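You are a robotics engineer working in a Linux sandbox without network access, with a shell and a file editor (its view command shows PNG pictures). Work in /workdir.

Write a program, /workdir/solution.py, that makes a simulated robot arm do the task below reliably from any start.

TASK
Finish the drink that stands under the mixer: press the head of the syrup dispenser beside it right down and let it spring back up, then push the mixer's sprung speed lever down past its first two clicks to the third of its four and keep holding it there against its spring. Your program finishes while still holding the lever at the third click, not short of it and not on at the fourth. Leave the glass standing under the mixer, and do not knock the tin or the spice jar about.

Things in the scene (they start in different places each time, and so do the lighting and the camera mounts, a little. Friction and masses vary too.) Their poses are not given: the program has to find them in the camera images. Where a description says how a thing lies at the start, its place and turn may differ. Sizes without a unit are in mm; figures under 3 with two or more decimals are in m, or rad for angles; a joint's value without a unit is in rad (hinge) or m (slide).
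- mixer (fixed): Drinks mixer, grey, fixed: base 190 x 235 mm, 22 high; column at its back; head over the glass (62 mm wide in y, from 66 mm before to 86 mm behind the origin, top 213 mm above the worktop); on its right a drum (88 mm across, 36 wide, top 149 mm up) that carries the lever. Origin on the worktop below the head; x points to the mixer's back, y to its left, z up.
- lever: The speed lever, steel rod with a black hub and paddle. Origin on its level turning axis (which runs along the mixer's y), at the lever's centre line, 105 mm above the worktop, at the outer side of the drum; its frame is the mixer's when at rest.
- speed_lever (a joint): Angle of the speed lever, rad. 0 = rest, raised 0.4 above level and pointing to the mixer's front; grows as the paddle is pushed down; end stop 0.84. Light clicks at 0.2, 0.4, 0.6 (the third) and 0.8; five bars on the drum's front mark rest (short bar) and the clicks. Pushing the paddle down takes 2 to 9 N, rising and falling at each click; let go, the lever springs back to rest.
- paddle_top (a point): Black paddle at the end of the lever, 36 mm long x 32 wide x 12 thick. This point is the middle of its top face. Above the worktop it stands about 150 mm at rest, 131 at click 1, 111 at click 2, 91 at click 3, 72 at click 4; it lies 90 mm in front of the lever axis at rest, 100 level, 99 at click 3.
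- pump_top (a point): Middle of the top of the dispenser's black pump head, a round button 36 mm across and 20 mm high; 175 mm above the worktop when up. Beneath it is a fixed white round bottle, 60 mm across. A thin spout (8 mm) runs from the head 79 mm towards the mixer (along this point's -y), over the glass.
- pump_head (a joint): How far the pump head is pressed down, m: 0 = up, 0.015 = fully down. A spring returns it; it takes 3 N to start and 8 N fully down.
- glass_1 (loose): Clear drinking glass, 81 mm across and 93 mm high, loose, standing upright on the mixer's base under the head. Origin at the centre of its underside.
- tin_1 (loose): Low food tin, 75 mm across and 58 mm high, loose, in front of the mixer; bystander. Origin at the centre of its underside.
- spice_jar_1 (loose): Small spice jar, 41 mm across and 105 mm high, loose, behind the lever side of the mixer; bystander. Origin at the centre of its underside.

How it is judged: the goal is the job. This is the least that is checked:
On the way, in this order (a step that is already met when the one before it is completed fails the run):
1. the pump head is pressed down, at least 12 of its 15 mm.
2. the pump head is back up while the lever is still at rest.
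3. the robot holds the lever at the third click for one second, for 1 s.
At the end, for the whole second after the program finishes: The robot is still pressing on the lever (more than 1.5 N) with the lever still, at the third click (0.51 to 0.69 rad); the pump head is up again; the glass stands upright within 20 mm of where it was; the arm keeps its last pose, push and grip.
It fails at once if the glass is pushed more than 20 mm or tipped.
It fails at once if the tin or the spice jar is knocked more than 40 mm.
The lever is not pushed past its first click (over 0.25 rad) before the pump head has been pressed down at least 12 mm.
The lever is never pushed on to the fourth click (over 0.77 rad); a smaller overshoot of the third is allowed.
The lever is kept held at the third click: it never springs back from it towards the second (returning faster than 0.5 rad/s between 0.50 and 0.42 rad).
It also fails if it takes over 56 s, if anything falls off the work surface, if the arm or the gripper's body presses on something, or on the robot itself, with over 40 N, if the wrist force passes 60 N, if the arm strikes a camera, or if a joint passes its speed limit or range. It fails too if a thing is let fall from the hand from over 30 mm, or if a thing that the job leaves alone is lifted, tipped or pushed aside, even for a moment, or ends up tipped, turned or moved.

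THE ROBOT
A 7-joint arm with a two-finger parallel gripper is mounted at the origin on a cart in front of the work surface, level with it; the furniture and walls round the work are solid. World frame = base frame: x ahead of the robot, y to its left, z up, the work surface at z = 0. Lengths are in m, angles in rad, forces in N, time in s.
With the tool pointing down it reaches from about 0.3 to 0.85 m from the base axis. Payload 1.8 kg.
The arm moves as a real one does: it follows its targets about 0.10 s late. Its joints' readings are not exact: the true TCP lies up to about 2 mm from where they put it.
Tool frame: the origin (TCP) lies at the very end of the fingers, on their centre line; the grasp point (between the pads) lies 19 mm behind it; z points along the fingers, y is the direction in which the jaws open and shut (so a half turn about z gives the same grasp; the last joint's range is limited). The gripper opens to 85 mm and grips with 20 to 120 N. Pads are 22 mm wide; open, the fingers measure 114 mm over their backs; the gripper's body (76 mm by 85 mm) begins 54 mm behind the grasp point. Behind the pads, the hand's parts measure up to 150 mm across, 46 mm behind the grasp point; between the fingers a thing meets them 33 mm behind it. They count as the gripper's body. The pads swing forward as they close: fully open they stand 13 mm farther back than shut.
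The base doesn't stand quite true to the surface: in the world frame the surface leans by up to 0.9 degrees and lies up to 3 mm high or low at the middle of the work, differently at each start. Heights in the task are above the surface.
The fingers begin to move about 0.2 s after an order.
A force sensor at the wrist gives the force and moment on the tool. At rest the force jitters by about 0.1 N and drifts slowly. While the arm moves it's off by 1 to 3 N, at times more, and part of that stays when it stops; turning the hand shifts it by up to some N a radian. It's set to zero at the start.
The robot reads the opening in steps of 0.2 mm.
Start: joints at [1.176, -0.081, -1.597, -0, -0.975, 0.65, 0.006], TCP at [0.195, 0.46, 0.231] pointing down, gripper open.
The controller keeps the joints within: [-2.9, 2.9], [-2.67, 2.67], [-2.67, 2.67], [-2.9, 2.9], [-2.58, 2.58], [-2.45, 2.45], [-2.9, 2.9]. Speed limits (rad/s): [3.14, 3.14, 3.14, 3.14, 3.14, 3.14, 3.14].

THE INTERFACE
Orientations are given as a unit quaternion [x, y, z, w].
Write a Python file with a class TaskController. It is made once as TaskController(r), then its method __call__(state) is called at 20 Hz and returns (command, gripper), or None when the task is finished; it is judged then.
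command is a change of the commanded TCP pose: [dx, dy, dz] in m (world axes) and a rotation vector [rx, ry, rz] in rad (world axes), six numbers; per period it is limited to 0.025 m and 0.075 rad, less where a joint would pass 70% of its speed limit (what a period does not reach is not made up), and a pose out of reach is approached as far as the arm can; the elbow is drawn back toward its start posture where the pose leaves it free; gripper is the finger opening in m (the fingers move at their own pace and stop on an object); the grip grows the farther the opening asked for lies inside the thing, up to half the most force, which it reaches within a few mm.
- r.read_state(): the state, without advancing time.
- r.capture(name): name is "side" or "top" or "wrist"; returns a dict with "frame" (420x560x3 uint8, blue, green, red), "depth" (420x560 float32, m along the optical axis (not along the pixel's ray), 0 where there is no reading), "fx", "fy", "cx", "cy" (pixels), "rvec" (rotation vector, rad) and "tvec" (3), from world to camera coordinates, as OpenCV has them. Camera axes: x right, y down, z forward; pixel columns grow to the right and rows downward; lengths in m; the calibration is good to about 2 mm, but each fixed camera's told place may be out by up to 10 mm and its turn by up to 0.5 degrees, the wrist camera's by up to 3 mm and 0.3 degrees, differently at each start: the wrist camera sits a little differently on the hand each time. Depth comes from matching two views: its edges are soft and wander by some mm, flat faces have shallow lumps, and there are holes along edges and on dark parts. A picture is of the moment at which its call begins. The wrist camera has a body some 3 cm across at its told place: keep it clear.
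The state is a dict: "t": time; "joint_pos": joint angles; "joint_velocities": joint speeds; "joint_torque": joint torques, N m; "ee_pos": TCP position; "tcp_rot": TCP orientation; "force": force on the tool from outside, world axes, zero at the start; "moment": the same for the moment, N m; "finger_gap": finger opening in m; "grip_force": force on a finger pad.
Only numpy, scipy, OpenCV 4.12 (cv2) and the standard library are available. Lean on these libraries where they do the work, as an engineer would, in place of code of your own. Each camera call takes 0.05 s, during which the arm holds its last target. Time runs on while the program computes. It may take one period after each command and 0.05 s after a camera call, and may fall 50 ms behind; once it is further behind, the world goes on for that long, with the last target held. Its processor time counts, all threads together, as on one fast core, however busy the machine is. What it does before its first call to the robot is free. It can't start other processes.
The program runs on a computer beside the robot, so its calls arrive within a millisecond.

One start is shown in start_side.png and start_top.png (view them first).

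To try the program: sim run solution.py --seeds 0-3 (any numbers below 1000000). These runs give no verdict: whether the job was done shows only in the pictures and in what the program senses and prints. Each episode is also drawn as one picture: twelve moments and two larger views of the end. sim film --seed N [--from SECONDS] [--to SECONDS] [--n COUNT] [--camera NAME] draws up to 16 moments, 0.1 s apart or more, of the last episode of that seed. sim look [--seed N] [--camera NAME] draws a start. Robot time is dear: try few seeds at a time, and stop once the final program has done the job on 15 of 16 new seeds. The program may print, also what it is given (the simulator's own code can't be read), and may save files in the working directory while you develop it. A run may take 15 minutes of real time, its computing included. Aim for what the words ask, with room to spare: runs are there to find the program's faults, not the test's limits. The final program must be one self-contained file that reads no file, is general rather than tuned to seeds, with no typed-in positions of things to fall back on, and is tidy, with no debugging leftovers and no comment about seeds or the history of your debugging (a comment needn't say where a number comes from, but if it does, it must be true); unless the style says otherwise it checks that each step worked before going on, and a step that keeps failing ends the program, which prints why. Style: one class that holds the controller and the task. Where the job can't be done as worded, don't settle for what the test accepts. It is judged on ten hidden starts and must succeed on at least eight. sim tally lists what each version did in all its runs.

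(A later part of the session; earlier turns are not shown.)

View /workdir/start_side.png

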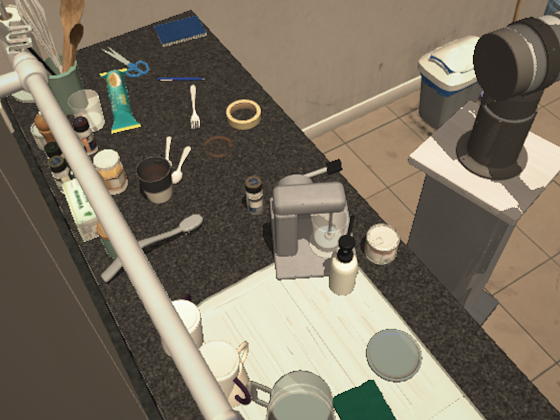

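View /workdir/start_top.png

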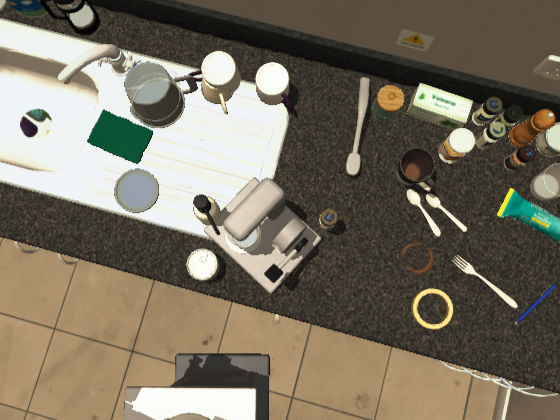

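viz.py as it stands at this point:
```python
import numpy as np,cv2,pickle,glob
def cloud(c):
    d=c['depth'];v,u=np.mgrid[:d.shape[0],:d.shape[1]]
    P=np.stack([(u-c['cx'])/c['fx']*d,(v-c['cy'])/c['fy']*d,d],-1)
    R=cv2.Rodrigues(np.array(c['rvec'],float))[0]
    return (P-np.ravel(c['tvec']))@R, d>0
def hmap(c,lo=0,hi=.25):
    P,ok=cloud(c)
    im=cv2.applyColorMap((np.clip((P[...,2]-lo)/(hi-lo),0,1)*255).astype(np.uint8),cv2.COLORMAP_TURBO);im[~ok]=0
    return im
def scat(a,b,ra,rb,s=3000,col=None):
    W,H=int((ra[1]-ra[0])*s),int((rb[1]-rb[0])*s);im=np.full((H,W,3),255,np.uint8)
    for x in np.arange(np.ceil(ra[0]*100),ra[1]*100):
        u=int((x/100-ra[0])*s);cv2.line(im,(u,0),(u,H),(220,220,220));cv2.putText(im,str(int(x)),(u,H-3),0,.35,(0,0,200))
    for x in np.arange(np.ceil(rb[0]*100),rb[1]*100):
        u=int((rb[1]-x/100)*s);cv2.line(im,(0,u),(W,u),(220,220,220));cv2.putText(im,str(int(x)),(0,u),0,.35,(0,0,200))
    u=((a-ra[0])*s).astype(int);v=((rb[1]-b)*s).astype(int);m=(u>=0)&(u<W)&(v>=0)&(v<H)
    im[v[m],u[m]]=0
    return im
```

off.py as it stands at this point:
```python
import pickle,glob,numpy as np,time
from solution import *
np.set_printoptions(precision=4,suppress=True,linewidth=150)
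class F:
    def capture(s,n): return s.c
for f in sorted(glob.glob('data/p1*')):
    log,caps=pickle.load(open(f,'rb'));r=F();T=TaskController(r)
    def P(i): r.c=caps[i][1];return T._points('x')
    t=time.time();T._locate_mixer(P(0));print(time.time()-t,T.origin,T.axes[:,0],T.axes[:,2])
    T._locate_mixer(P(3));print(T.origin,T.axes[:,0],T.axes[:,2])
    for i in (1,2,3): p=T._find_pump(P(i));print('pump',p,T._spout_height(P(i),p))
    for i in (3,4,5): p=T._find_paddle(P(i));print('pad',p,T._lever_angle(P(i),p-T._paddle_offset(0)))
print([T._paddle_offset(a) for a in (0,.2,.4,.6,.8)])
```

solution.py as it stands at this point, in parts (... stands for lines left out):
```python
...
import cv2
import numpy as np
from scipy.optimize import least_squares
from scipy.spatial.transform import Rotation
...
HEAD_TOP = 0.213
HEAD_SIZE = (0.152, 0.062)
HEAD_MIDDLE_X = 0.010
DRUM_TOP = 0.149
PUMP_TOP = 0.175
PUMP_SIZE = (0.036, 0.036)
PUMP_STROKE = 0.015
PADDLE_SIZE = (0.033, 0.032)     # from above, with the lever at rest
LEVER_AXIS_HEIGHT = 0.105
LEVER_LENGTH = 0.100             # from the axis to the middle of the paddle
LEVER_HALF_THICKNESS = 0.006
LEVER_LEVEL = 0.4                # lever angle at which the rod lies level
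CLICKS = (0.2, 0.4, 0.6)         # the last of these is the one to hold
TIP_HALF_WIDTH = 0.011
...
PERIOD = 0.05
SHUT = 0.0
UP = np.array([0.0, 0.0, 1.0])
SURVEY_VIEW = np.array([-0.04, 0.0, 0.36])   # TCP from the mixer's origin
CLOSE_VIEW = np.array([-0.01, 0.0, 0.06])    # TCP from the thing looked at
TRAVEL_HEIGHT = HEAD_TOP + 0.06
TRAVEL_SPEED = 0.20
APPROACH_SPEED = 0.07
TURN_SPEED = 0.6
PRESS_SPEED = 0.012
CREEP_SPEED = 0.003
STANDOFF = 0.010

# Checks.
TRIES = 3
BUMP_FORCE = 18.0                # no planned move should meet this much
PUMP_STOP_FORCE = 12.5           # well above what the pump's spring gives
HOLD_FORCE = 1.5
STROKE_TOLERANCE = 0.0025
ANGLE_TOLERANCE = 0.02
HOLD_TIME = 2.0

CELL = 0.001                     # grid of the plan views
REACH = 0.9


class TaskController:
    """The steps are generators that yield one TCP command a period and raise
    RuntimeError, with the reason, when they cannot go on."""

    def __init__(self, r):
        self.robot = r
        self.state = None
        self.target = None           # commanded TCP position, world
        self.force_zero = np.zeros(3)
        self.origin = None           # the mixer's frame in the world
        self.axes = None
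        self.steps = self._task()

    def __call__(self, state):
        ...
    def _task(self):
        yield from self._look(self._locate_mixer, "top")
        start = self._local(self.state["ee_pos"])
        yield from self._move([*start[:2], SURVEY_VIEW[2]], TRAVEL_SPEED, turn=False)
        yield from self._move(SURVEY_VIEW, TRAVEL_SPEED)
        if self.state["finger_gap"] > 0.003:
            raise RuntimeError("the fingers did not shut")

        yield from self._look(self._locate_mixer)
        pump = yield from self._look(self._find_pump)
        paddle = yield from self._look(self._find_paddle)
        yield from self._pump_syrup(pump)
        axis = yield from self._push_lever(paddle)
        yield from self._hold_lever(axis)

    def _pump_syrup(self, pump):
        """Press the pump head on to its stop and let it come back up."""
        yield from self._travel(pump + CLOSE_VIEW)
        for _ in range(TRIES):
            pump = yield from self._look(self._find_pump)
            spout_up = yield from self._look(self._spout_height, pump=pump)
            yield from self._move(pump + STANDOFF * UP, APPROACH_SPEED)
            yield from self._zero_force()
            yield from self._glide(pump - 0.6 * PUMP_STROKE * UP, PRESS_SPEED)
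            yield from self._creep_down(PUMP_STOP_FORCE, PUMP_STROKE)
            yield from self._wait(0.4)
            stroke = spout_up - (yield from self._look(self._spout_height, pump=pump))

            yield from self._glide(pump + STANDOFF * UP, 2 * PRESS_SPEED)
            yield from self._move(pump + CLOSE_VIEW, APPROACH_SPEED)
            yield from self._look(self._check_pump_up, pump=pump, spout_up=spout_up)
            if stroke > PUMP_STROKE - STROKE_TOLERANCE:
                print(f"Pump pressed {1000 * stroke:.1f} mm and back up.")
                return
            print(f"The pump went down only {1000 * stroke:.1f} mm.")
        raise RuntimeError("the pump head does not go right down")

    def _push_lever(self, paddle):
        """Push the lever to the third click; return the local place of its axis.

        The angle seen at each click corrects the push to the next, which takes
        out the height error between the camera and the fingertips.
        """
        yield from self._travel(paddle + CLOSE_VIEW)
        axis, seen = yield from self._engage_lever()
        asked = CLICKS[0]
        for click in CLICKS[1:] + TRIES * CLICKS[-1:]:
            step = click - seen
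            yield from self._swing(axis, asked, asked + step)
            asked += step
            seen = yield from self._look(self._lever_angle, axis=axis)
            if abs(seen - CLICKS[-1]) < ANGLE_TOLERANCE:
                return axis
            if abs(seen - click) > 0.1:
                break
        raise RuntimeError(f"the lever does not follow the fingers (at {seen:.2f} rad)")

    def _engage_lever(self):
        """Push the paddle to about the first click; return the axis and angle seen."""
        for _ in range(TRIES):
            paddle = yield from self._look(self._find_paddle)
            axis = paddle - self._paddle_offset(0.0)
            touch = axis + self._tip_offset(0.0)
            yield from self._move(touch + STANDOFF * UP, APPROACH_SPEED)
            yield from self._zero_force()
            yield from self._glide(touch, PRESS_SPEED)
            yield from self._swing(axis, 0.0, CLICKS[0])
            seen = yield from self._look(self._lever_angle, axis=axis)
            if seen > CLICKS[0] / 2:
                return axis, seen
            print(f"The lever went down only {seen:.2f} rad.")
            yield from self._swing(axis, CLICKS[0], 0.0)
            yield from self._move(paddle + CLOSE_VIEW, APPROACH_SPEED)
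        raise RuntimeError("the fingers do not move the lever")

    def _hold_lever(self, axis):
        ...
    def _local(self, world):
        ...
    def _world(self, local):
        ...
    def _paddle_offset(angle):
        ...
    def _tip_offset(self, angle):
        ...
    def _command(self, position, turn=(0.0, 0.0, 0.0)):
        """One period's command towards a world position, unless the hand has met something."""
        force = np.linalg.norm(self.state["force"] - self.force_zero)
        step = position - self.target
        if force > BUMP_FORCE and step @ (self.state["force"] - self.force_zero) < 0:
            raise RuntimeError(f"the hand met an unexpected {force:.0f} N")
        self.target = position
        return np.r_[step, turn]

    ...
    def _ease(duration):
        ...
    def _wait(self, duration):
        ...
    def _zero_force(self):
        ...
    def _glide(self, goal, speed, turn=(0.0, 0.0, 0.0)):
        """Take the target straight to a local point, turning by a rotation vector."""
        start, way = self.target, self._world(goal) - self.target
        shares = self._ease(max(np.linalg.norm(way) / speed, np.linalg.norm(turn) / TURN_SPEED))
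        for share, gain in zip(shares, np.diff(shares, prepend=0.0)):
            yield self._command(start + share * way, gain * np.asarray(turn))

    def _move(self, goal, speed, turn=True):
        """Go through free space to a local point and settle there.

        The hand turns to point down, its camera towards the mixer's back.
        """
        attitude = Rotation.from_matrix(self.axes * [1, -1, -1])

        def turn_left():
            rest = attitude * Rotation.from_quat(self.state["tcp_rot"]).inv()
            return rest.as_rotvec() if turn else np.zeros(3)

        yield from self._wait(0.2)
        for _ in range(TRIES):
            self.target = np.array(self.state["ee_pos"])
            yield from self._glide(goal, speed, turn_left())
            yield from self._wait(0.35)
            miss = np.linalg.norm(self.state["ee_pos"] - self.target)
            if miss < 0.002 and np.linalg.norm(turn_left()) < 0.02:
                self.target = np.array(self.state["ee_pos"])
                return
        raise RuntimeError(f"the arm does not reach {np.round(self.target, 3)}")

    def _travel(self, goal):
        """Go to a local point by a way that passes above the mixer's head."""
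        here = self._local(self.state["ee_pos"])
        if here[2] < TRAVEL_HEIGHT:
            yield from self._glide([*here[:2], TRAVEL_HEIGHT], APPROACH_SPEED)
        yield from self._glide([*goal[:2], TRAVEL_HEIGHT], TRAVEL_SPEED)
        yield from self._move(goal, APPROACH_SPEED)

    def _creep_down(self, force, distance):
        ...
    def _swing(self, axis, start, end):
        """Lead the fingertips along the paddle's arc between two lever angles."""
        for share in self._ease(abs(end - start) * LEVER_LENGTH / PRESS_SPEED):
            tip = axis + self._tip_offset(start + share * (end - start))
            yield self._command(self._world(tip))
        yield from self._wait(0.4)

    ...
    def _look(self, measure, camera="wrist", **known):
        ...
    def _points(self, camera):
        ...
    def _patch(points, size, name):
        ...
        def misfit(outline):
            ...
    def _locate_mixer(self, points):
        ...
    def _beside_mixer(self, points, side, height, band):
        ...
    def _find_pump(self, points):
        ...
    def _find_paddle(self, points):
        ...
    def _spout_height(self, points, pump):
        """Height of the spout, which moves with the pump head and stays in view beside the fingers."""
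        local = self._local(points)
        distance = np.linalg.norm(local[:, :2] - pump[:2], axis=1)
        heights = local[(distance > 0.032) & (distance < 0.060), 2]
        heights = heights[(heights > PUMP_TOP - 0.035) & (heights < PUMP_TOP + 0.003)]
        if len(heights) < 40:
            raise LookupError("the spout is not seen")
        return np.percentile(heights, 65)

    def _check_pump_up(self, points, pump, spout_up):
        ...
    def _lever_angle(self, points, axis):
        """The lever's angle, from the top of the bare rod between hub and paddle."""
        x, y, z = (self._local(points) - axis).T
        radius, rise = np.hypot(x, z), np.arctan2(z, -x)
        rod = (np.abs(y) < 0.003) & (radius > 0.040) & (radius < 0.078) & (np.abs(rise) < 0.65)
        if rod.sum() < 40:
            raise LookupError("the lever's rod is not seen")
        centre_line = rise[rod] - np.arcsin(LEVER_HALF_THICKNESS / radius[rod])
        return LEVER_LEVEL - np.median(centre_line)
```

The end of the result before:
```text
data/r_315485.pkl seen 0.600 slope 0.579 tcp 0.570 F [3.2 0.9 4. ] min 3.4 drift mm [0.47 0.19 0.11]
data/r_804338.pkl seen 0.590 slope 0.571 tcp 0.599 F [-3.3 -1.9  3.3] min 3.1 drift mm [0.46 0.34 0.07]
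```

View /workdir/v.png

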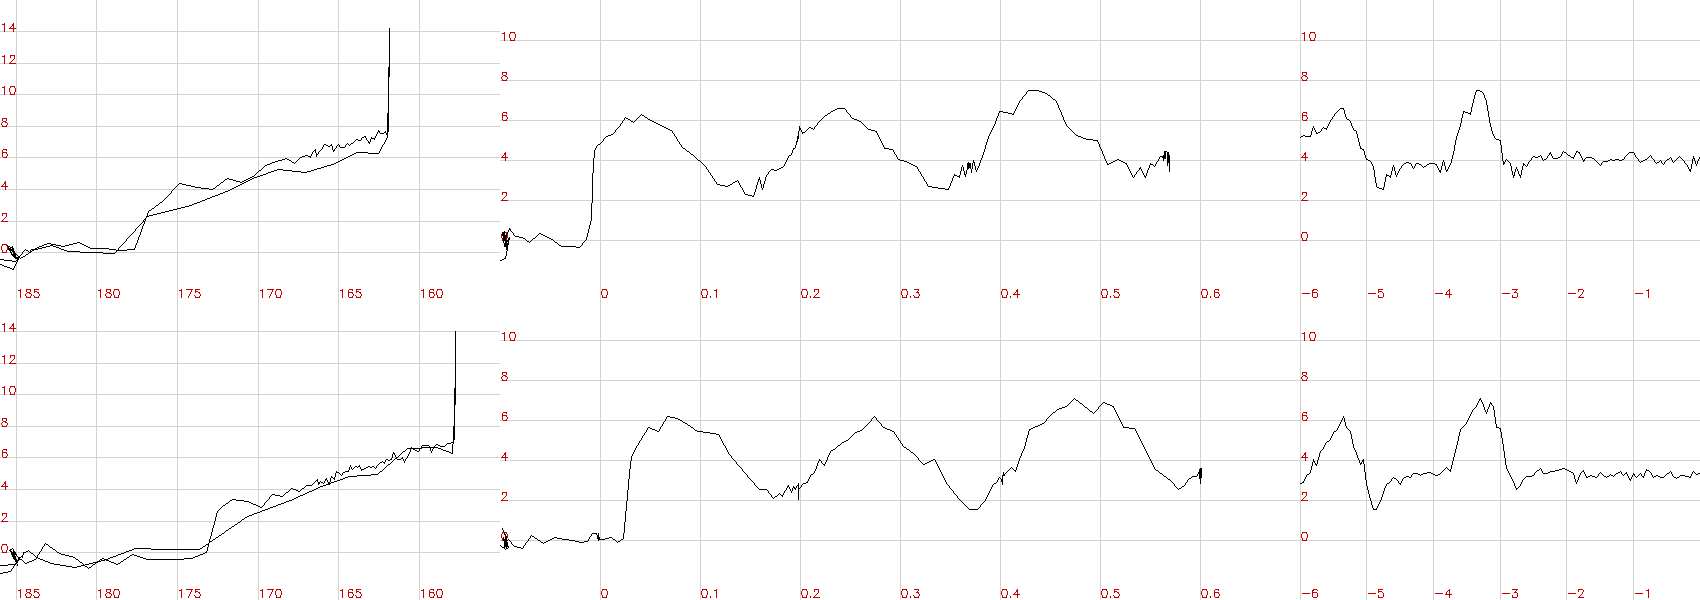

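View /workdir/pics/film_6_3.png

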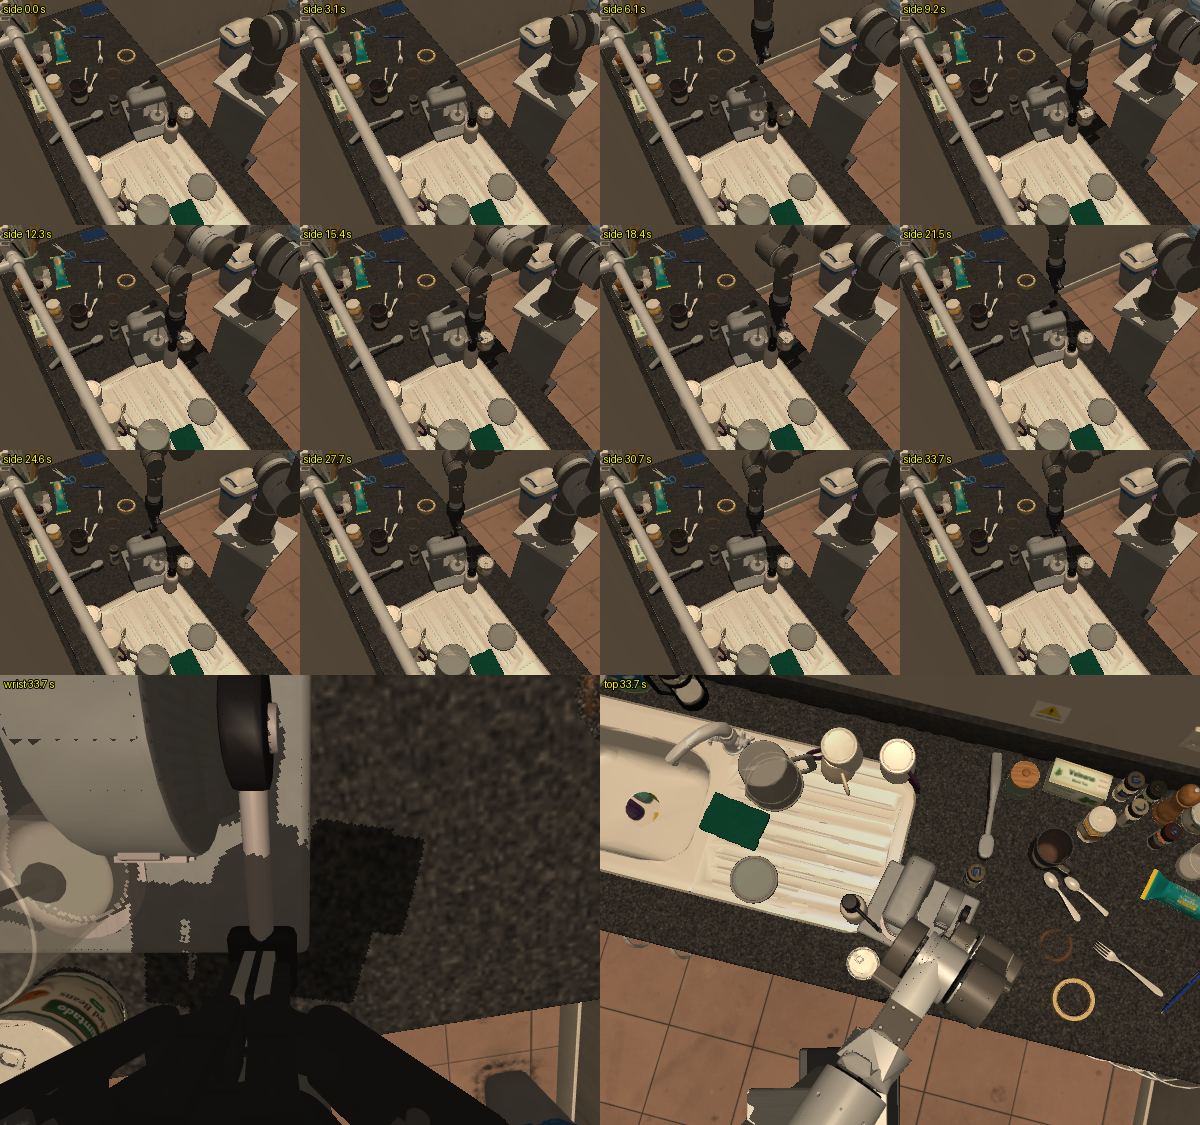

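```bash
cd /workdir; python3 -c "
from viz import *
from solution import *
np.set_printoptions(precision=2,suppress=True,linewidth=150)
for f in ('data/r_804338.pkl','data/r_315485.pkl'):
    log,caps,meas,o,A=pickle.load(open(f,'rb'));T=TaskController(None);T.origin,T.axes=o,A
    P,ok=cloud(caps[8][1]);print('rest',T._lever_angle(P[ok],meas[-1][3]['axis']))
att=Rotation.from_matrix(A*[1,-1,-1])
for st,tg,_ in log:
    if 5.2<st['t']<11.5: print('%.2f'%st['t'],1e3*tg,1e3*(st['ee_pos']-tg),1e3*(att*Rotation.from_quat(st['tcp_rot']).inv()).as_rotvec(),abs(st['joint_velocities']).max().round(3))
"
```

```text
rest 0.019584722707558566
rest 0.014356236746618622
5.25 [ 500.64 -155.99  352.23] [-13.84  20.08  -1.96] [  -4.24   -6.75 -111.8 ] 0.311
5.30 [ 503.44 -161.65  352.21] [-13.08  18.54  -2.02] [ -4.22  -7.04 -90.96] 0.296
5.35 [ 505.97 -166.75  352.2 ] [-12.03  16.93  -1.84] [ -4.14  -7.22 -71.74] 0.29
5.40 [ 508.21 -171.27  352.18] [-10.33  15.15  -1.43] [ -3.6   -6.02 -54.21] 0.274
5.45 [ 510.16 -175.2   352.17] [-8.68 13.36 -1.04] [ -3.11  -4.95 -38.34] 0.249
5.50 [ 511.82 -178.55  352.16] [-7.27 11.63 -0.79] [ -2.84  -4.47 -24.12] 0.225
5.55 [ 513.18 -181.29  352.15] [-6.03  9.93 -0.68] [ -2.72  -4.33 -11.58] 0.197
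5.60 [ 514.24 -183.43  352.14] [-4.87  8.23 -0.6 ] [-2.61 -4.21 -0.7 ] 0.167
5.65 [ 515.   -184.96  352.14] [-3.77  6.52 -0.52] [-2.49 -4.05  8.48] 0.137
5.70 [ 515.45 -185.88  352.14] [-2.72  4.79 -0.42] [-2.37 -3.86 15.96] 0.109
5.75 [ 515.6  -186.18  352.13] [-1.72  3.07 -0.32] [-2.26 -3.66 21.72] 0.08
5.80 [ 515.6  -186.18  352.13] [-0.9   1.64 -0.22] [-2.16 -3.48 25.75] 0.051
5.85 [ 515.6  -186.18  352.13] [-0.42  0.84 -0.12] [-2.09 -3.31 28.06] 0.025
5.90 [ 515.6  -186.18  352.13] [-0.24  0.59  0.  ] [-2.1  -3.23 28.97] 0.012
5.95 [ 515.6  -186.18  352.13] [-0.2   0.62  0.2 ] [-2.08 -3.08 29.14] 0.008
6.00 [ 515.6  -186.18  352.13] [-0.11  0.61  0.35] [-2.   -2.81 29.19] 0.009
6.05 [ 515.6  -186.18  352.13] [-0.06  0.54  0.3 ] [-1.95 -2.77 29.3 ] 0.003
6.10 [ 515.6  -186.18  352.13] [-0.06  0.57  0.21] [-2.04 -2.92 29.27] 0.003
6.15 [ 516.29 -184.35  351.45] [-0.69 -1.26  0.98] [-1.99 -2.77 29.23] 0.005
6.35 [ 518.34 -180.62  348.57] [-2.65 -5.06  3.9 ] [-1.9  -2.58 29.38] 0.021
6.40 [ 521.64 -174.62  343.93] [ -5.9  -11.07   8.62] [-1.82 -2.4  31.08] 0.059
6.45 [ 526.02 -166.64  337.76] [ -9.75 -18.93  14.83] [-0.89 -1.74 34.99] 0.137
6.50 [ 531.27 -157.08  330.38] [-12.35 -26.13  21.45] [ 1.31  1.58 37.57] 0.215
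6.55 [ 537.12 -146.43  322.14] [-13.53 -30.72  26.11] [ 2.36  5.68 37.24] 0.306
6.60 [ 543.29 -135.22  313.48] [-15.09 -33.41  27.69] [ 1.92  4.87 36.25] 0.368
6.65 [ 549.45 -124.01  304.81] [-16.7  -34.65  27.38] [ 0.83  1.2  35.5 ] 0.409
6.70 [ 555.3  -113.36  296.57] [-17.11 -34.5   26.56] [ 0.37 -0.9  34.73] 0.436
6.75 [ 560.55 -103.8   289.19] [-16.2  -32.84  25.16] [ 0.38 -1.28 33.76] 0.442
6.80 [564.93 -95.82 283.02] [-14.47 -29.66  22.62] [ 0.4  -1.6  32.78] 0.42
6.85 [568.23 -89.82 278.38] [-12.19 -25.08  18.81] [ 0.31 -2.5  31.82] 0.383
6.90 [570.28 -86.09 275.5 ] [ -9.37 -19.33  14.  ] [ 0.19 -3.66 30.87] 0.328
6.95 [570.97 -84.83 274.52] [ -6.05 -12.72   8.53] [ 0.12 -4.68 30.02] 0.257
7.00 [570.97 -84.83 274.52] [-3.06 -6.84  3.65] [ 0.1  -5.28 29.23] 0.176
7.05 [570.97 -84.83 274.52] [-1.39 -3.23  0.65] [ 0.07 -5.86 28.7 ] 0.088
7.10 [570.97 -84.83 274.52] [-0.76 -1.98 -0.3 ] [ 0.34 -5.78 29.18] 0.037
7.15 [570.97 -84.83 274.52] [-0.33 -2.12  0.29] [ 0.88 -4.19 30.36] 0.021
7.20 [571.3  -86.98 274.81] [ 0.01 -0.03  0.66] [ 0.84 -1.96 31.01] 0.011
7.25 [571.27 -86.88 272.86] [0.08 0.31 2.14] [ 0.07 -2.25 30.82] 0.018
7.30 [571.22 -86.72 269.77] [-0.08  0.45  4.52] [-0.69 -3.   30.76] 0.027
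7.35 [571.15 -86.51 265.73] [0.08 0.16 7.91] [-0.64 -2.18 30.9 ] 0.048
7.40 [571.07 -86.26 261.04] [ 0.65 -0.02 10.9 ] [-0.56 -0.5  29.81] 0.096
7.45 [570.98 -85.99 256.  ] [ 0.78 -0.02 12.47] [-0.85 -0.29 26.87] 0.153
7.50 [570.89 -85.73 250.96] [ 0.29  0.23 12.82] [-1.44 -1.63 23.19] 0.187
7.55 [570.81 -85.48 246.26] [-0.17  0.55 12.45] [-1.93 -2.58 19.04] 0.196
7.60 [570.74 -85.27 242.23] [-0.38  0.8  11.42] [-2.19 -2.63 14.79] 0.192
7.65 [570.69 -85.1  239.13] [-0.51  1.04  9.65] [-2.36 -2.39 10.66] 0.184
7.70 [570.66 -85.   237.19] [-0.69  1.31  7.2 ] [-2.54 -2.19  6.89] 0.157
7.75 [570.65 -84.97 236.52] [-0.84  1.59  4.24] [-2.67 -1.92  3.72] 0.123
7.80 [570.65 -84.97 236.52] [-0.9   1.81  1.63] [-2.72 -1.52  1.36] 0.083
7.85 [570.65 -84.97 236.52] [-0.88  1.93  0.15] [-2.71 -1.12 -0.1 ] 0.037
7.90 [570.65 -84.97 236.52] [-0.64  1.93 -0.32] [-2.61 -0.51 -0.82] 0.018
7.95 [570.65 -84.97 236.52] [-0.26  1.87 -0.26] [-2.44  0.41 -1.11] 0.007
8.00 [570.65 -84.97 236.52] [-0.09  1.83 -0.21] [-2.36  0.83 -1.24] 0.004
8.05 [570.65 -84.97 236.52] [-0.18  1.86 -0.44] [-2.45  0.4  -1.32] 0.008
8.10 [570.65 -84.97 236.52] [-0.25  1.87 -0.69] [-2.52 -0.06 -1.34] 0.005
8.15 [570.42 -83.18 235.76] [-0.01  0.07 -0.03] [-2.53 -0.2  -1.34] 0.004
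8.20 [570.45 -83.38 235.85] [-0.02  0.28 -0.17] [-2.54 -0.27 -1.37] 0.002
8.25 [570.48 -83.68 235.98] [-0.09  0.59 -0.39] [-2.56 -0.45 -1.39] 0.003
8.30 [570.53 -84.04 236.13] [-0.15  0.94 -0.64] [-2.59 -0.62 -1.38] 0.003
8.35 [570.57 -84.39 236.28] [-0.2   1.3  -0.86] [-2.6  -0.72 -1.41] 0.003
8.40 [570.61 -84.69 236.41] [-0.24  1.6  -1.06] [-2.62 -0.85 -1.43] 0.003
8.45 [570.64 -84.9  236.49] [-0.29  1.8  -1.25] [-2.64 -1.04 -1.44] 0.002
8.50 [570.65 -84.97 236.52] [-0.31  1.87 -1.38] [-2.67 -1.21 -1.45] 0.004
8.55 [570.65 -84.97 236.52] [-0.32  1.88 -1.45] [-2.69 -1.33 -1.47] 0.002
8.60 [570.65 -84.97 236.52] [-0.33  1.88 -1.5 ] [-2.7  -1.41 -1.47] 0.002
8.65 [570.65 -84.97 236.52] [-0.33  1.87 -1.52] [-2.7  -1.45 -1.47] 0.001
8.70 [570.65 -84.97 236.52] [-0.33  1.88 -1.52] [-2.7  -1.44 -1.48] 0.002
8.75 [570.65 -84.97 236.52] [-0.33  1.88 -1.51] [-2.7  -1.43 -1.49] 0.002
8.80 [570.65 -84.97 236.52] [-0.33  1.87 -1.51] [-2.7  -1.43 -1.48] 0.003
8.85 [570.65 -84.97 236.52] [-0.34  1.79 -1.52] [-2.47 -1.48 -1.5 ] 0.015
8.90 [570.27 -83.5  235.07] [-0.01  0.06 -0.06] [-1.87 -1.58 -1.45] 0.01
8.95 [570.32 -83.67 235.24] [-0.07  0.   -0.19] [-1.44 -1.58 -1.36] 0.007
9.00 [570.38 -83.91 235.48] [-0.15  0.19 -0.43] [-1.21 -1.65 -1.42] 0.004
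9.05 [570.45 -84.2  235.77] [-0.08  0.38 -0.54] [-0.96 -1.37 -1.42] 0.011
9.10 [570.53 -84.5  236.06] [ 0.13  0.42 -0.37] [-0.45 -0.59 -1.34] 0.018
9.15 [570.59 -84.74 236.3 ] [ 0.45  0.44 -0.06] [ 0.14  0.42 -1.35] 0.02
9.20 [570.63 -84.91 236.47] [0.7  0.42 0.19] [ 0.58  1.13 -1.33] 0.015
9.25 [570.65 -84.97 236.52] [0.84 0.13 0.42] [ 0.94  1.58 -0.98] 0.01
9.30 [570.65 -84.97 236.52] [ 0.96 -0.4   0.68] [ 1.4   2.01 -0.38] 0.01
9.35 [570.65 -84.97 236.52] [ 1.03 -0.78  0.87] [1.7  2.3  0.09] 0.005
9.40 [570.65 -84.97 236.52] [ 1.08 -0.99  0.96] [1.78 2.48 0.39] 0.006
9.45 [570.65 -84.97 236.52] [ 1.06 -1.13  0.97] [1.79 2.46 0.64] 0.006
9.50 [570.65 -84.97 236.52] [ 1.04 -1.26  0.96] [1.81 2.44 0.84] 0.005
9.55 [570.65 -84.97 236.52] [ 1.02 -1.35  0.97] [1.83 2.44 0.99] 0.003
9.60 [570.65 -84.97 236.52] [ 0.9 -1.4  1. ] [1.8  2.09 1.1 ] 0.008
9.65 [571.45 -86.41 237.54] [0. 0. 0.] [1.78 1.82 1.19] 0.003
9.80 [571.45 -86.41 237.54] [-0.04 -0.07  0.03] [1.78 1.7  1.31] 0.002
9.85 [571.45 -86.41 237.54] [-0.06 -0.08  0.04] [1.78 1.64 1.32] 0.003
9.90 [571.45 -86.41 237.54] [-0.07 -0.09  0.04] [1.78 1.61 1.33] 0.002
9.95 [571.47 -86.54 237.03] [-0.09  0.04  0.56] [1.77 1.59 1.34] 0.002
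10.00 [571.75 -86.64 235.38] [-0.37  0.14  2.22] [1.78 1.61 1.34] 0.002
10.05 [572.2  -86.82 232.7 ] [-0.83  0.31  4.89] [1.78 1.6  1.35] 0.001
10.10 [572.81 -87.06 229.13] [-1.45  0.51  8.46] [1.77 1.59 1.42] 0.003
10.15 [573.55 -87.34 224.8 ] [-2.15  0.7  12.7 ] [1.78 1.37 1.46] 0.021
10.20 [574.38 -87.67 219.92] [-1.99  0.73 16.67] [2.08 3.13 1.25] 0.108
10.25 [575.27 -88.01 214.69] [-1.71  0.67 19.05] [2.37 4.81 1.16] 0.108
10.30 [576.18 -88.37 209.35] [-1.84  0.7  19.24] [2.23 4.3  1.04] 0.131
10.35 [577.06 -88.71 204.12] [-2.47  0.75 17.92] [1.82 1.95 0.93] 0.146
10.40 [577.89 -89.04 199.24] [-3.14  0.74 16.06] [ 1.43 -0.65  0.85] 0.136
10.45 [578.63 -89.32 194.92] [-3.37  0.65 14.09] [ 1.2  -2.14  0.74] 0.125
10.50 [579.24 -89.56 191.34] [-3.2   0.49 12.01] [ 1.11 -2.7   0.61] 0.115
10.55 [579.69 -89.74 188.67] [-2.86  0.29  9.66] [ 1.08 -2.91  0.49] 0.103
10.60 [579.97 -89.85 187.02] [-2.45  0.07  7.01] [ 1.05 -3.06  0.38] 0.086
10.65 [580.07 -89.88 186.46] [-2.   -0.15  4.1 ] [ 1.01 -3.2   0.29] 0.065
10.70 [580.07 -89.88 186.46] [-1.59 -0.34  1.6 ] [ 1.   -3.25  0.22] 0.045
10.75 [580.07 -89.88 186.46] [-1.31 -0.45  0.2 ] [ 1.01 -3.14  0.16] 0.023
10.80 [580.07 -89.88 186.46] [-1.06 -0.51 -0.12] [ 1.1 -2.6  0.1] 0.008
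10.85 [580.07 -89.88 186.46] [-0.64 -0.56  0.28] [ 1.32 -1.38  0.02] 0.009
10.90 [580.07 -89.88 186.46] [-0.25 -0.62  0.53] [ 1.51 -0.29 -0.02] 0.005
10.95 [580.07 -89.88 186.46] [-0.43 -0.6   0.22] [ 1.39 -0.82  0.02] 0.008
11.00 [580.07 -89.88 186.46] [-0.63 -0.56 -0.01] [ 1.28 -1.41  0.03] 0.003
11.05 [579.67 -90.48 186.71] [0. 0. 0.] [ 1.4  -0.76 -0.  ] 0.007
11.10 [579.67 -90.48 186.71] [ 0.13 -0.03  0.2 ] [ 1.49 -0.34 -0.01] 0.002
11.15 [579.67 -90.48 186.71] [-0.01 -0.01  0.  ] [ 1.41 -0.77  0.01] 0.005
11.20 [579.67 -90.48 186.71] [-0.16  0.06 -0.18] [ 1.2  -1.22  0.04] 0.011
11.25 [579.67 -90.48 186.71] [ 0.02  0.25 -0.03] [ 0.78 -0.72  0.04] 0.007
11.30 [579.67 -90.48 186.71] [0.26 0.36 0.12] [ 0.67 -0.   -0.02] 0.008
11.35 [579.67 -90.47 186.66] [0.24 0.37 0.04] [ 0.53 -0.07  0.04] 0.003
11.40 [579.67 -90.47 186.53] [0.09 0.41 0.03] [ 0.38 -0.46  0.09] 0.001
11.45 [579.67 -90.46 186.32] [0.21 0.47 0.33] [ 0.31 -0.14  0.03] 0.004
```

```bash
cd /workdir; python3 - <<'E'
s=open('solution.py').read()
def rep(a,b):
    global s
    assert s.count(a)==1,a
    s=s.replace(a,b)
rep('''        start = self._local(self.state["ee_pos"])
        yield from self._move([*start[:2], SURVEY_VIEW[2]], TRAVEL_SPEED, turn=False)
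''','''        yield from self._rise()
''')
a=s.index('    def _move(');b=s.index('    def _travel(')
s=s[:a]+'''    def _rise(self):
        """Lift the hand from its start, and learn where the commanded pose lies.

        The arm sags below its target at first, so the target is read again once
        the arm has moved and settled.
        """
        self.target = np.array(self.state["ee_pos"])
        yield from self._glide([*self._local(self.target)[:2], SURVEY_VIEW[2]], APPROACH_SPEED)
        yield from self._wait(2 * SETTLE_TIME)
        self.target = np.array(self.state["ee_pos"])

    def _move(self, goal, speed):
        """Go through free space to a local point and settle there.

        The hand turns to point down, its camera towards the mixer's back.
        """
        attitude = Rotation.from_matrix(self.axes * [1, -1, -1])

        def turn_to_go():
            return (attitude * Rotation.from_quat(self.state["tcp_rot"]).inv()).as_rotvec()

        for _ in range(TRIES):
            yield from self._glide(goal, speed, turn_to_go())
            yield from self._wait(SETTLE_TIME)
            miss = np.linalg.norm(self.state["ee_pos"] - self.target)
            if miss < PLACE_TOLERANCE and np.linalg.norm(turn_to_go()) < TURN_TOLERANCE:
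                return
            self.target = np.array(self.state["ee_pos"])
        raise RuntimeError(f"the arm does not reach {np.round(self._world(goal), 3)}")

'''+s[b:]
s=s.replace('self._wait(0.4)','self._wait(SETTLE_TIME)')
rep('STANDOFF = 0.010\n','STANDOFF = 0.010\nSETTLE_TIME = 0.45\n')
rep('STROKE_TOLERANCE = 0.0025\n','PLACE_TOLERANCE = 0.0035\nTURN_TOLERANCE = 0.03\nSTROKE_TOLERANCE = 0.002\n')
rep('BUMP_FORCE = 18.0','BUMP_FORCE = 22.0')
rep('''CELL = 0.001                     # grid of the plan views
REACH = 0.9
''','''# Perception.
CELL = 0.001                     # grid of the plan views
REACH = 0.9                      # the mixer is sought within this of the arm's base
''')
rep('''        self.origin = None  ''','''        self.angle_zero = 0.0        # what the camera reads for the lever at rest
        self.origin = None  ''')
rep('''            touch = axis''','''            self.angle_zero += yield from self._look(self._lever_angle, axis=axis)
            if abs(self.angle_zero) > CLICKS[0] / 2:
                raise RuntimeError("the lever is not at rest before the push")
            touch = axis''')
rep('LEVER_LEVEL - np.median(centre_line)','LEVER_LEVEL - np.median(centre_line) - self.angle_zero')
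rep('abs(seen - click) > 0.1:','abs(seen - click) > CLICKS[0] / 2:')
rep('''        force = np.linalg.norm(self.state["force"] - self.force_zero)
        step = position - self.target
        if force > BUMP_FORCE and step @ (self.state["force"] - self.force_zero) < 0:
            raise RuntimeError(f"the hand met an unexpected {force:.0f} N")
''','''        force = self.state["force"] - self.force_zero
        step = position - self.target
        if np.linalg.norm(force) > BUMP_FORCE and step @ force < 0:
            raise RuntimeError(f"the hand met an unexpected {np.linalg.norm(force):.0f} N")
''')
rep('"""Height of the spout, which moves with the pump head and stays in view beside the fingers."""','"""Height of the spout, which moves with the pump head and is never under the fingers."""')
open('solution.py','w').write(s)
E
python3 off.py | tail -4 && sim run solution.py --seeds 100-103
```

```text
pad [-0.0606 -0.1239  0.1495] 0.016258488996200193
pad [-0.0621 -0.1257  0.1495] 0.005254772891177539
pad [-0.0617 -0.126   0.1495] 0.010234250407421597
[array([-0.0898,  0.    ,  0.0445]), array([-0.0968,  0.    ,  0.0257]), array([-0.1  ,  0.   ,  0.006]), array([-0.0992,  0.    , -0.014 ]), array([-0.0944,  0.    , -0.0334])]
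seed 100: ran (33.1 s)
  peaks (forces smoothed over 0.04 s; joint_speed as a share of its limit): {'wrist_N': 14.26, 'joint_speed': 0.24}
  printed:
    Pump pressed 15.1 mm and back up.
    Holding the lever at 0.59 rad with 4.1 N.
seed 101: ran (33.3 s)
  peaks (forces smoothed over 0.04 s; joint_speed as a share of its limit): {'wrist_N': 15.19, 'joint_speed': 0.24}
  printed:
    Pump pressed 15.3 mm and back up.
    Holding the lever at 0.59 rad with 4.1 N.
seed 102: ran (32.35 s)
  peaks (forces smoothed over 0.04 s; joint_speed as a share of its limit): {'wrist_N': 14.31, 'joint_speed': 0.24}
  printed:
    Pump pressed 15.2 mm and back up.
    Holding the lever at 0.59 rad with 4.3 N.
seed 103: ran (33.15 s)
  peaks (forces smoothed over 0.04 s; joint_speed as a share of its limit): {'wrist_N': 14.8, 'joint_speed': 0.25}
  printed:
    Pump pressed 15.2 mm and back up.
    Holding the lever at 0.59 rad with 4.2 N.
seed 100 drawn, picture: /workdir/pics/film_10_100.png
seed 101 drawn, picture: /workdir/pics/film_10_101.png
seed 102 drawn, picture: /workdir/pics/film_10_102.png
seed 103 drawn, picture: /workdir/pics/film_10_103.png
4 run
```

View /workdir/pics/film_10_101.png

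```bash
cd /workdir; sim tally; sim run solution.py --seeds 104-109
```

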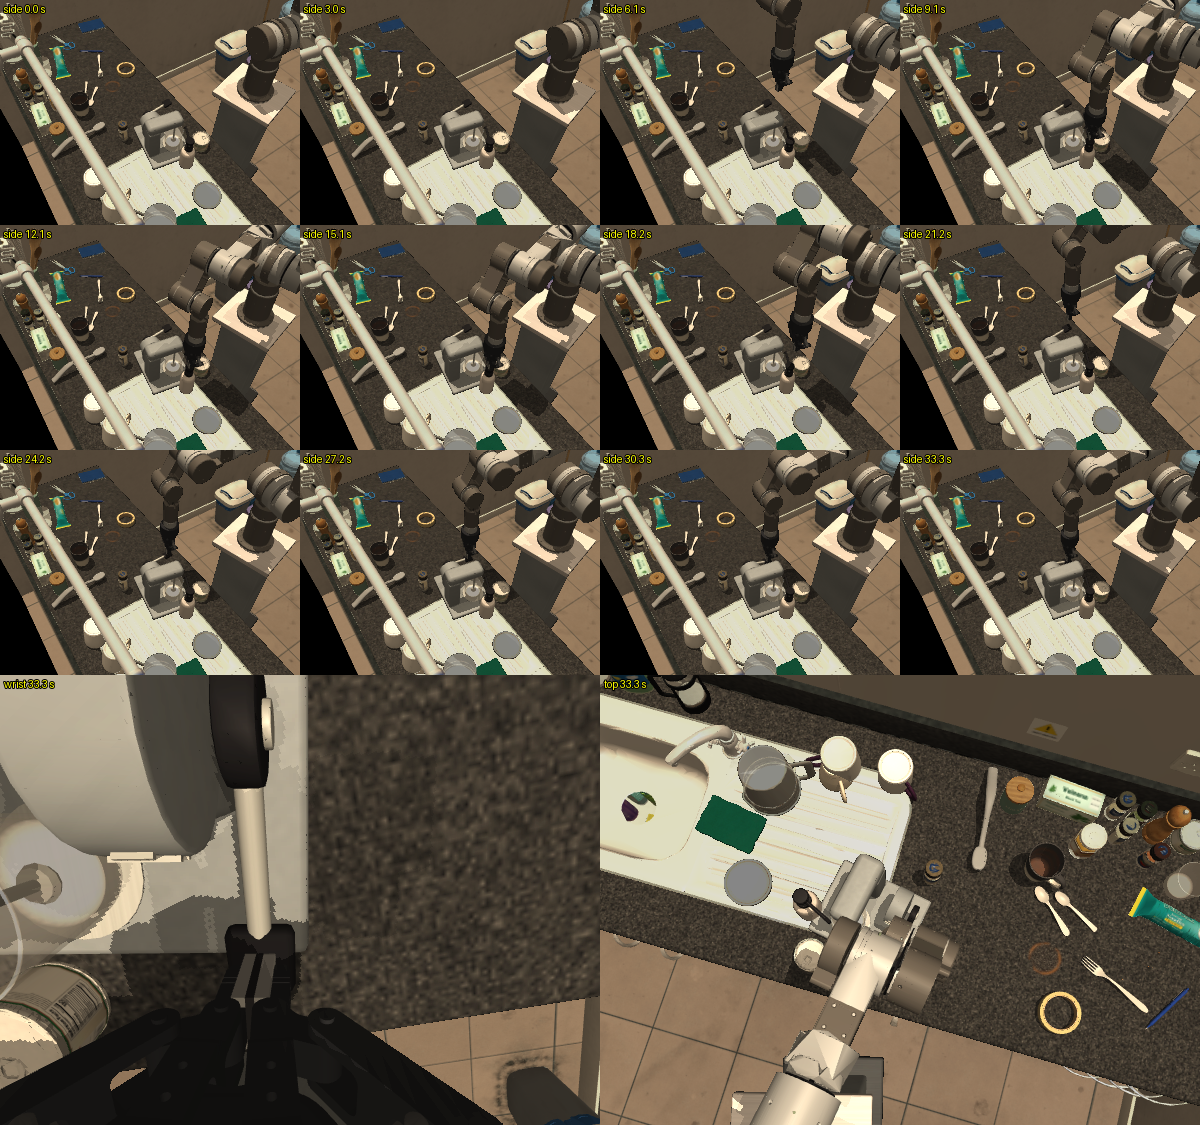

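```text
version 1, probe0.py: 2 runs, on seeds 1-2; peak wrist force 1 N, highest fall 0 mm, largest shift of a thing to be left alone 0 mm
version 2, probe1.py: 2 runs, on seeds 3-4; peak wrist force 2 N, highest fall 0 mm, largest shift of a thing to be left alone 0 mm
version 3, dev.py: 2 runs, on seeds 3-4; peak wrist force 15 N, highest fall 0 mm, largest shift of a thing to be left alone 0 mm
version 4, solution.py as it stands: 4 runs, on seeds 100-103; peak wrist force 15 N, highest fall 0 mm, largest shift of a thing to be left alone 0 mm
seed 104: ran (33.56 s, 0.06 s of it while the program computed)
  peaks (forces smoothed over 0.04 s; joint_speed as a share of its limit): {'wrist_N': 14.29, 'joint_speed': 0.24}
  printed:
    Pump pressed 15.1 mm and back up.
    Holding the lever at 0.59 rad with 3.4 N.
seed 105: ran (33.65 s)
  peaks (forces smoothed over 0.04 s; joint_speed as a share of its limit): {'wrist_N': 14.43, 'joint_speed': 0.24}
  printed:
    Pump pressed 15.4 mm and back up.
    Holding the lever at 0.59 rad with 4.0 N.
seed 106: ran (34.4 s)
  peaks (forces smoothed over 0.04 s; joint_speed as a share of its limit): {'wrist_N': 15.16, 'joint_speed': 0.26}
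  printed:
    Pump pressed 15.2 mm and back up.
    Holding the lever at 0.59 rad with 4.0 N.
seed 107: ran (32.65 s)
  peaks (forces smoothed over 0.04 s; joint_speed as a share of its limit): {'wrist_N': 14.47, 'joint_speed': 0.25}
  printed:
    Pump pressed 15.3 mm and back up.
    Holding the lever at 0.59 rad with 5.3 N.
seed 108: ran (32.6 s)
  peaks (forces smoothed over 0.04 s; joint_speed as a share of its limit): {'wrist_N': 14.31, 'joint_speed': 0.25}
  printed:
    Pump pressed 15.2 mm and back up.
    Holding the lever at 0.59 rad with 4.5 N.
seed 109: ran (33.15 s)
  peaks (forces smoothed over 0.04 s; joint_speed as a share of its limit): {'wrist_N': 14.49, 'joint_speed': 0.25}
  printed:
    Pump pressed 15.2 mm and back up.
    Holding the lever at 0.59 rad with 4.5 N.
seed 104 drawn, picture: /workdir/pics/film_16_104.png
seed 105 drawn, picture: /workdir/pics/film_16_105.png
seed 106 drawn, picture: /workdir/pics/film_16_106.png
seed 107 drawn, picture: /workdir/pics/film_16_107.png
seed 108 drawn, picture: /workdir/pics/film_16_108.png
seed 109 drawn, picture: /workdir/pics/film_16_109.png
6 run
```

```bash
cd /workdir; sim run solution.py --seeds 110-115; sim tally; python3 -c "
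import cv2,glob,numpy as np
I=[cv2.resize(cv2.imread(glob.glob(f'pics/film_*_{s}.png')[0])[675:],(560,210),interpolation=cv2.INTER_AREA) for s in range(100,116)]
cv2.imwrite('v.png',np.vstack([np.hstack(I[i:i+4]) for i in range(0,16,4)]))"; sed -n 55,165p solution.py
```

View /workdir/v.png

```text
seed 110: ran (34.0 s)
  peaks (forces smoothed over 0.04 s; joint_speed as a share of its limit): {'wrist_N': 14.3, 'joint_speed': 0.27}
  printed:
    Pump pressed 15.1 mm and back up.
    Holding the lever at 0.59 rad with 3.8 N.
seed 111: ran (33.7 s)
  peaks (forces smoothed over 0.04 s; joint_speed as a share of its limit): {'wrist_N': 14.68, 'joint_speed': 0.26}
  printed:
    Pump pressed 15.2 mm and back up.
    Holding the lever at 0.59 rad with 4.0 N.
seed 112: ran (33.8 s)
  peaks (forces smoothed over 0.04 s; joint_speed as a share of its limit): {'wrist_N': 14.71, 'joint_speed': 0.25}
  printed:
    Pump pressed 15.3 mm and back up.
    Holding the lever at 0.59 rad with 3.9 N.
seed 113: ran (33.45 s)
  peaks (forces smoothed over 0.04 s; joint_speed as a share of its limit): {'wrist_N': 14.57, 'joint_speed': 0.25}
  printed:
    Pump pressed 15.1 mm and back up.
    Holding the lever at 0.60 rad with 4.1 N.
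seed 114: ran (33.15 s)
  peaks (forces smoothed over 0.04 s; joint_speed as a share of its limit): {'wrist_N': 15.24, 'joint_speed': 0.26}
  printed:
    Pump pressed 15.3 mm and back up.
    Holding the lever at 0.59 rad with 4.5 N.
seed 115: ran (31.8 s)
  peaks (forces smoothed over 0.04 s; joint_speed as a share of its limit): {'wrist_N': 14.74, 'joint_speed': 0.25}
  printed:
    Pump pressed 15.2 mm and back up.
    Holding the lever at 0.60 rad with 5.5 N.
seed 110 drawn, picture: /workdir/pics/film_22_110.png
seed 111 drawn, picture: /workdir/pics/film_22_111.png
seed 112 drawn, picture: /workdir/pics/film_22_112.png
seed 113 drawn, picture: /workdir/pics/film_22_113.png
seed 114 drawn, picture: /workdir/pics/film_22_114.png
seed 115 drawn, picture: /workdir/pics/film_22_115.png
6 run
version 1, probe0.py: 2 runs, on seeds 1-2; peak wrist force 1 N, highest fall 0 mm, largest shift of a thing to be left alone 0 mm
version 2, probe1.py: 2 runs, on seeds 3-4; peak wrist force 2 N, highest fall 0 mm, largest shift of a thing to be left alone 0 mm
version 3, dev.py: 2 runs, on seeds 3-4; peak wrist force 15 N, highest fall 0 mm, largest shift of a thing to be left alone 0 mm
version 4, solution.py as it stands: 16 runs, on seeds 100-115; peak wrist force 15 N, highest fall 0 mm, largest shift of a thing to be left alone 0 mm
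HOLD_TIME = 2.0

# Perception.
CELL = 0.001                     # grid of the plan views
REACH = 0.9                      # the mixer is sought within this of the arm's base


class TaskController:
    """The steps are generators that yield one TCP command a period and raise
    RuntimeError, with the reason, when they cannot go on."""

    def __init__(self, r):
        self.robot = r
        self.state = None
        self.target = None           # commanded TCP position, world
        self.force_zero = np.zeros(3)
        self.angle_zero = 0.0        # what the camera reads for the lever at rest
        self.origin = None           # the mixer's frame in the world
        self.axes = None
        self.steps = self._task()

    def __call__(self, state):
        self.state = state
        try:
            return next(self.steps), SHUT
        except StopIteration:
            return None
        except RuntimeError as reason:
            print(f"Stopped at {state['t']:.1f} s: {reason}")
            return None

    # ---------------------------------------------------------------- task

    def _task(self):
        yield from self._look(self._locate_mixer, "top")
        yield from self._rise()
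        yield from self._move(SURVEY_VIEW, TRAVEL_SPEED)
        if self.state["finger_gap"] > 0.003:
            raise RuntimeError("the fingers did not shut")

        yield from self._look(self._locate_mixer)
        pump = yield from self._look(self._find_pump)
        paddle = yield from self._look(self._find_paddle)
        yield from self._pump_syrup(pump)
        axis = yield from self._push_lever(paddle)
        yield from self._hold_lever(axis)

    def _pump_syrup(self, pump):
        """Press the pump head on to its stop and let it come back up."""
        yield from self._travel(pump + CLOSE_VIEW)
        for _ in range(TRIES):
            pump = yield from self._look(self._find_pump)
            spout_up = yield from self._look(self._spout_height, pump=pump)
            yield from self._move(pump + STANDOFF * UP, APPROACH_SPEED)
            yield from self._zero_force()
            yield from self._glide(pump - 0.6 * PUMP_STROKE * UP, PRESS_SPEED)
            yield from self._creep_down(PUMP_STOP_FORCE, PUMP_STROKE)
            yield from self._wait(SETTLE_TIME)
            stroke = spout_up - (yield from self._look(self._spout_height, pump=pump))

            yield from self._glide(pump + STANDOFF * UP, 2 * PRESS_SPEED)
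            yield from self._move(pump + CLOSE_VIEW, APPROACH_SPEED)
            yield from self._look(self._check_pump_up, pump=pump, spout_up=spout_up)
            if stroke > PUMP_STROKE - STROKE_TOLERANCE:
                print(f"Pump pressed {1000 * stroke:.1f} mm and back up.")
                return
            print(f"The pump went down only {1000 * stroke:.1f} mm.")
        raise RuntimeError("the pump head does not go right down")

    def _push_lever(self, paddle):
        """Push the lever to the third click; return the local place of its axis.

        The angle seen at each click corrects the push to the next, which takes
        out the height error between the camera and the fingertips.
        """
        yield from self._travel(paddle + CLOSE_VIEW)
        axis, seen = yield from self._engage_lever()
        asked = CLICKS[0]
        for click in CLICKS[1:] + TRIES * CLICKS[-1:]:
            step = click - seen
            yield from self._swing(axis, asked, asked + step)
            asked += step
            seen = yield from self._look(self._lever_angle, axis=axis)
            if abs(seen - CLICKS[-1]) < ANGLE_TOLERANCE:
                return axis
            if abs(seen - click) > CLICKS[0] / 2:
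                break
        raise RuntimeError(f"the lever does not follow the fingers (at {seen:.2f} rad)")

    def _engage_lever(self):
        """Push the paddle to about the first click; return the axis and angle seen."""
        for _ in range(TRIES):
            paddle = yield from self._look(self._find_paddle)
            axis = paddle - self._paddle_offset(0.0)
            self.angle_zero += yield from self._look(self._lever_angle, axis=axis)
            if abs(self.angle_zero) > CLICKS[0] / 2:
                raise RuntimeError("the lever is not at rest before the push")
            touch = axis + self._tip_offset(0.0)
            yield from self._move(touch + STANDOFF * UP, APPROACH_SPEED)
            yield from self._zero_force()
            yield from self._glide(touch, PRESS_SPEED)
            yield from self._swing(axis, 0.0, CLICKS[0])
            seen = yield from self._look(self._lever_angle, axis=axis)
            if seen > CLICKS[0] / 2:
                return axis, seen
            print(f"The lever went down only {seen:.2f} rad.")
            yield from self._swing(axis, CLICKS[0], 0.0)
            yield from self._move(paddle + CLOSE_VIEW, APPROACH_SPEED)
        raise RuntimeError("the fingers do not move the lever")

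    def _hold_lever(self, axis):
```

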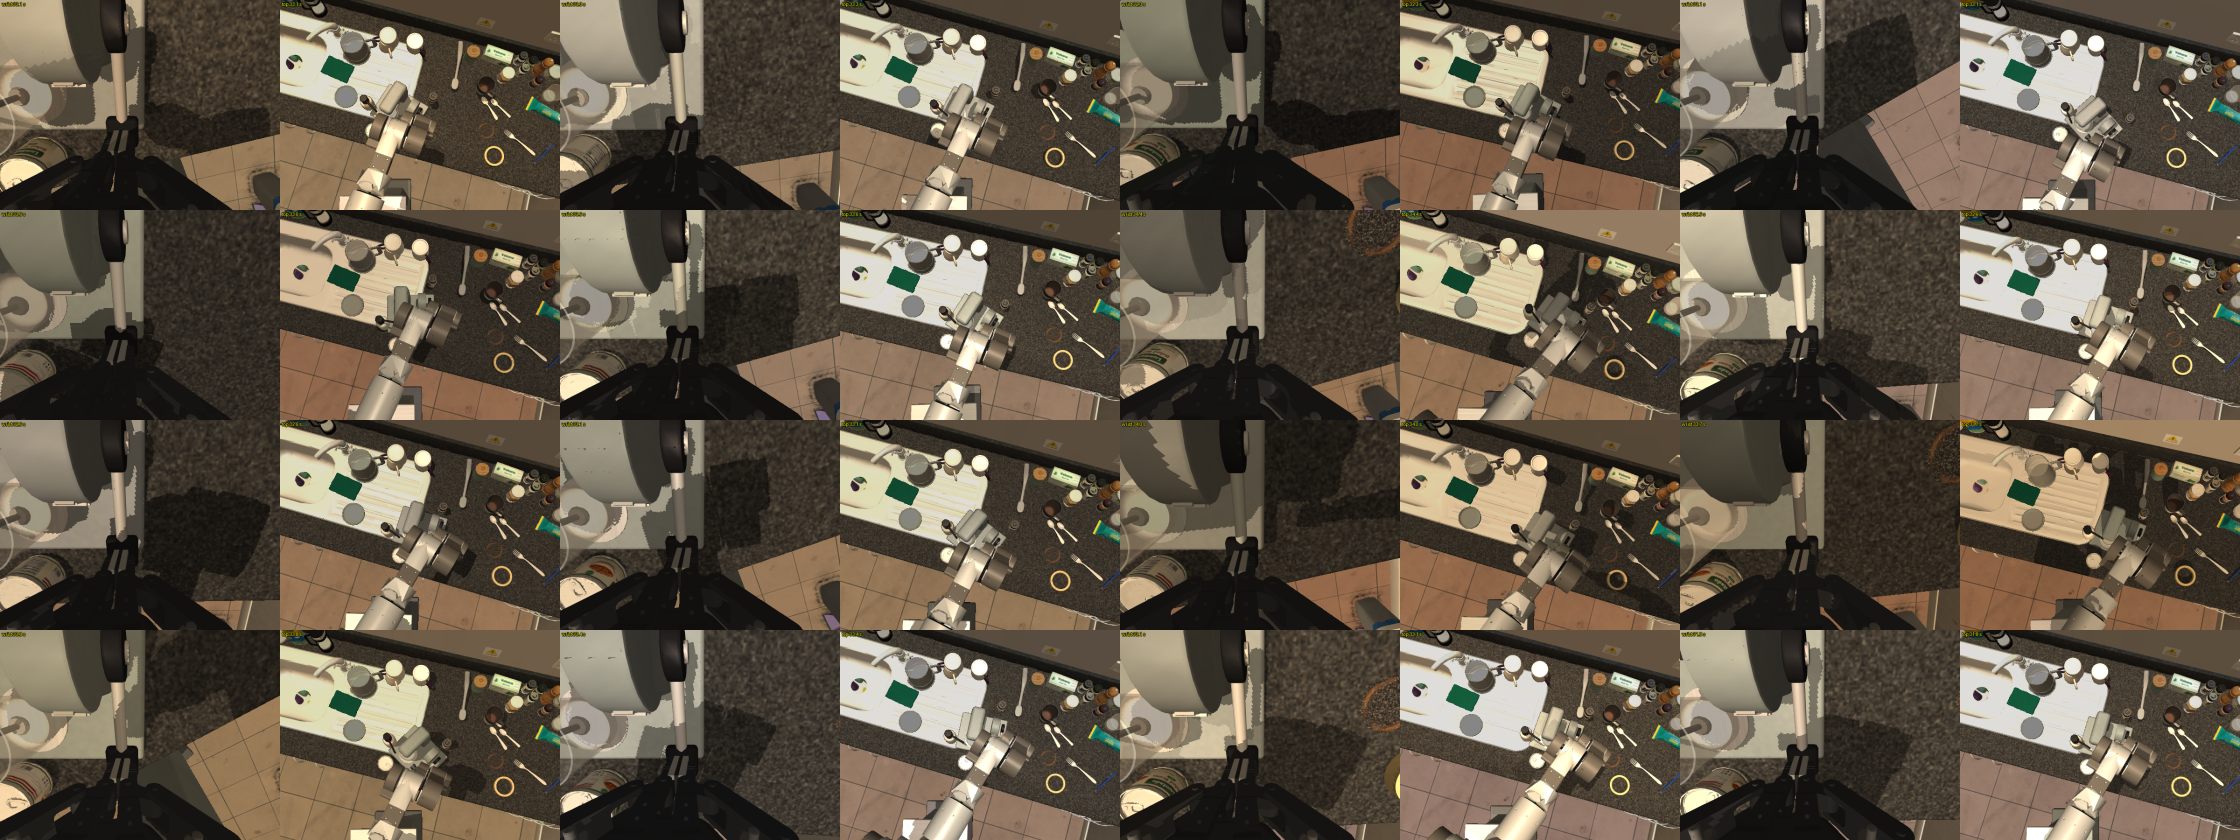

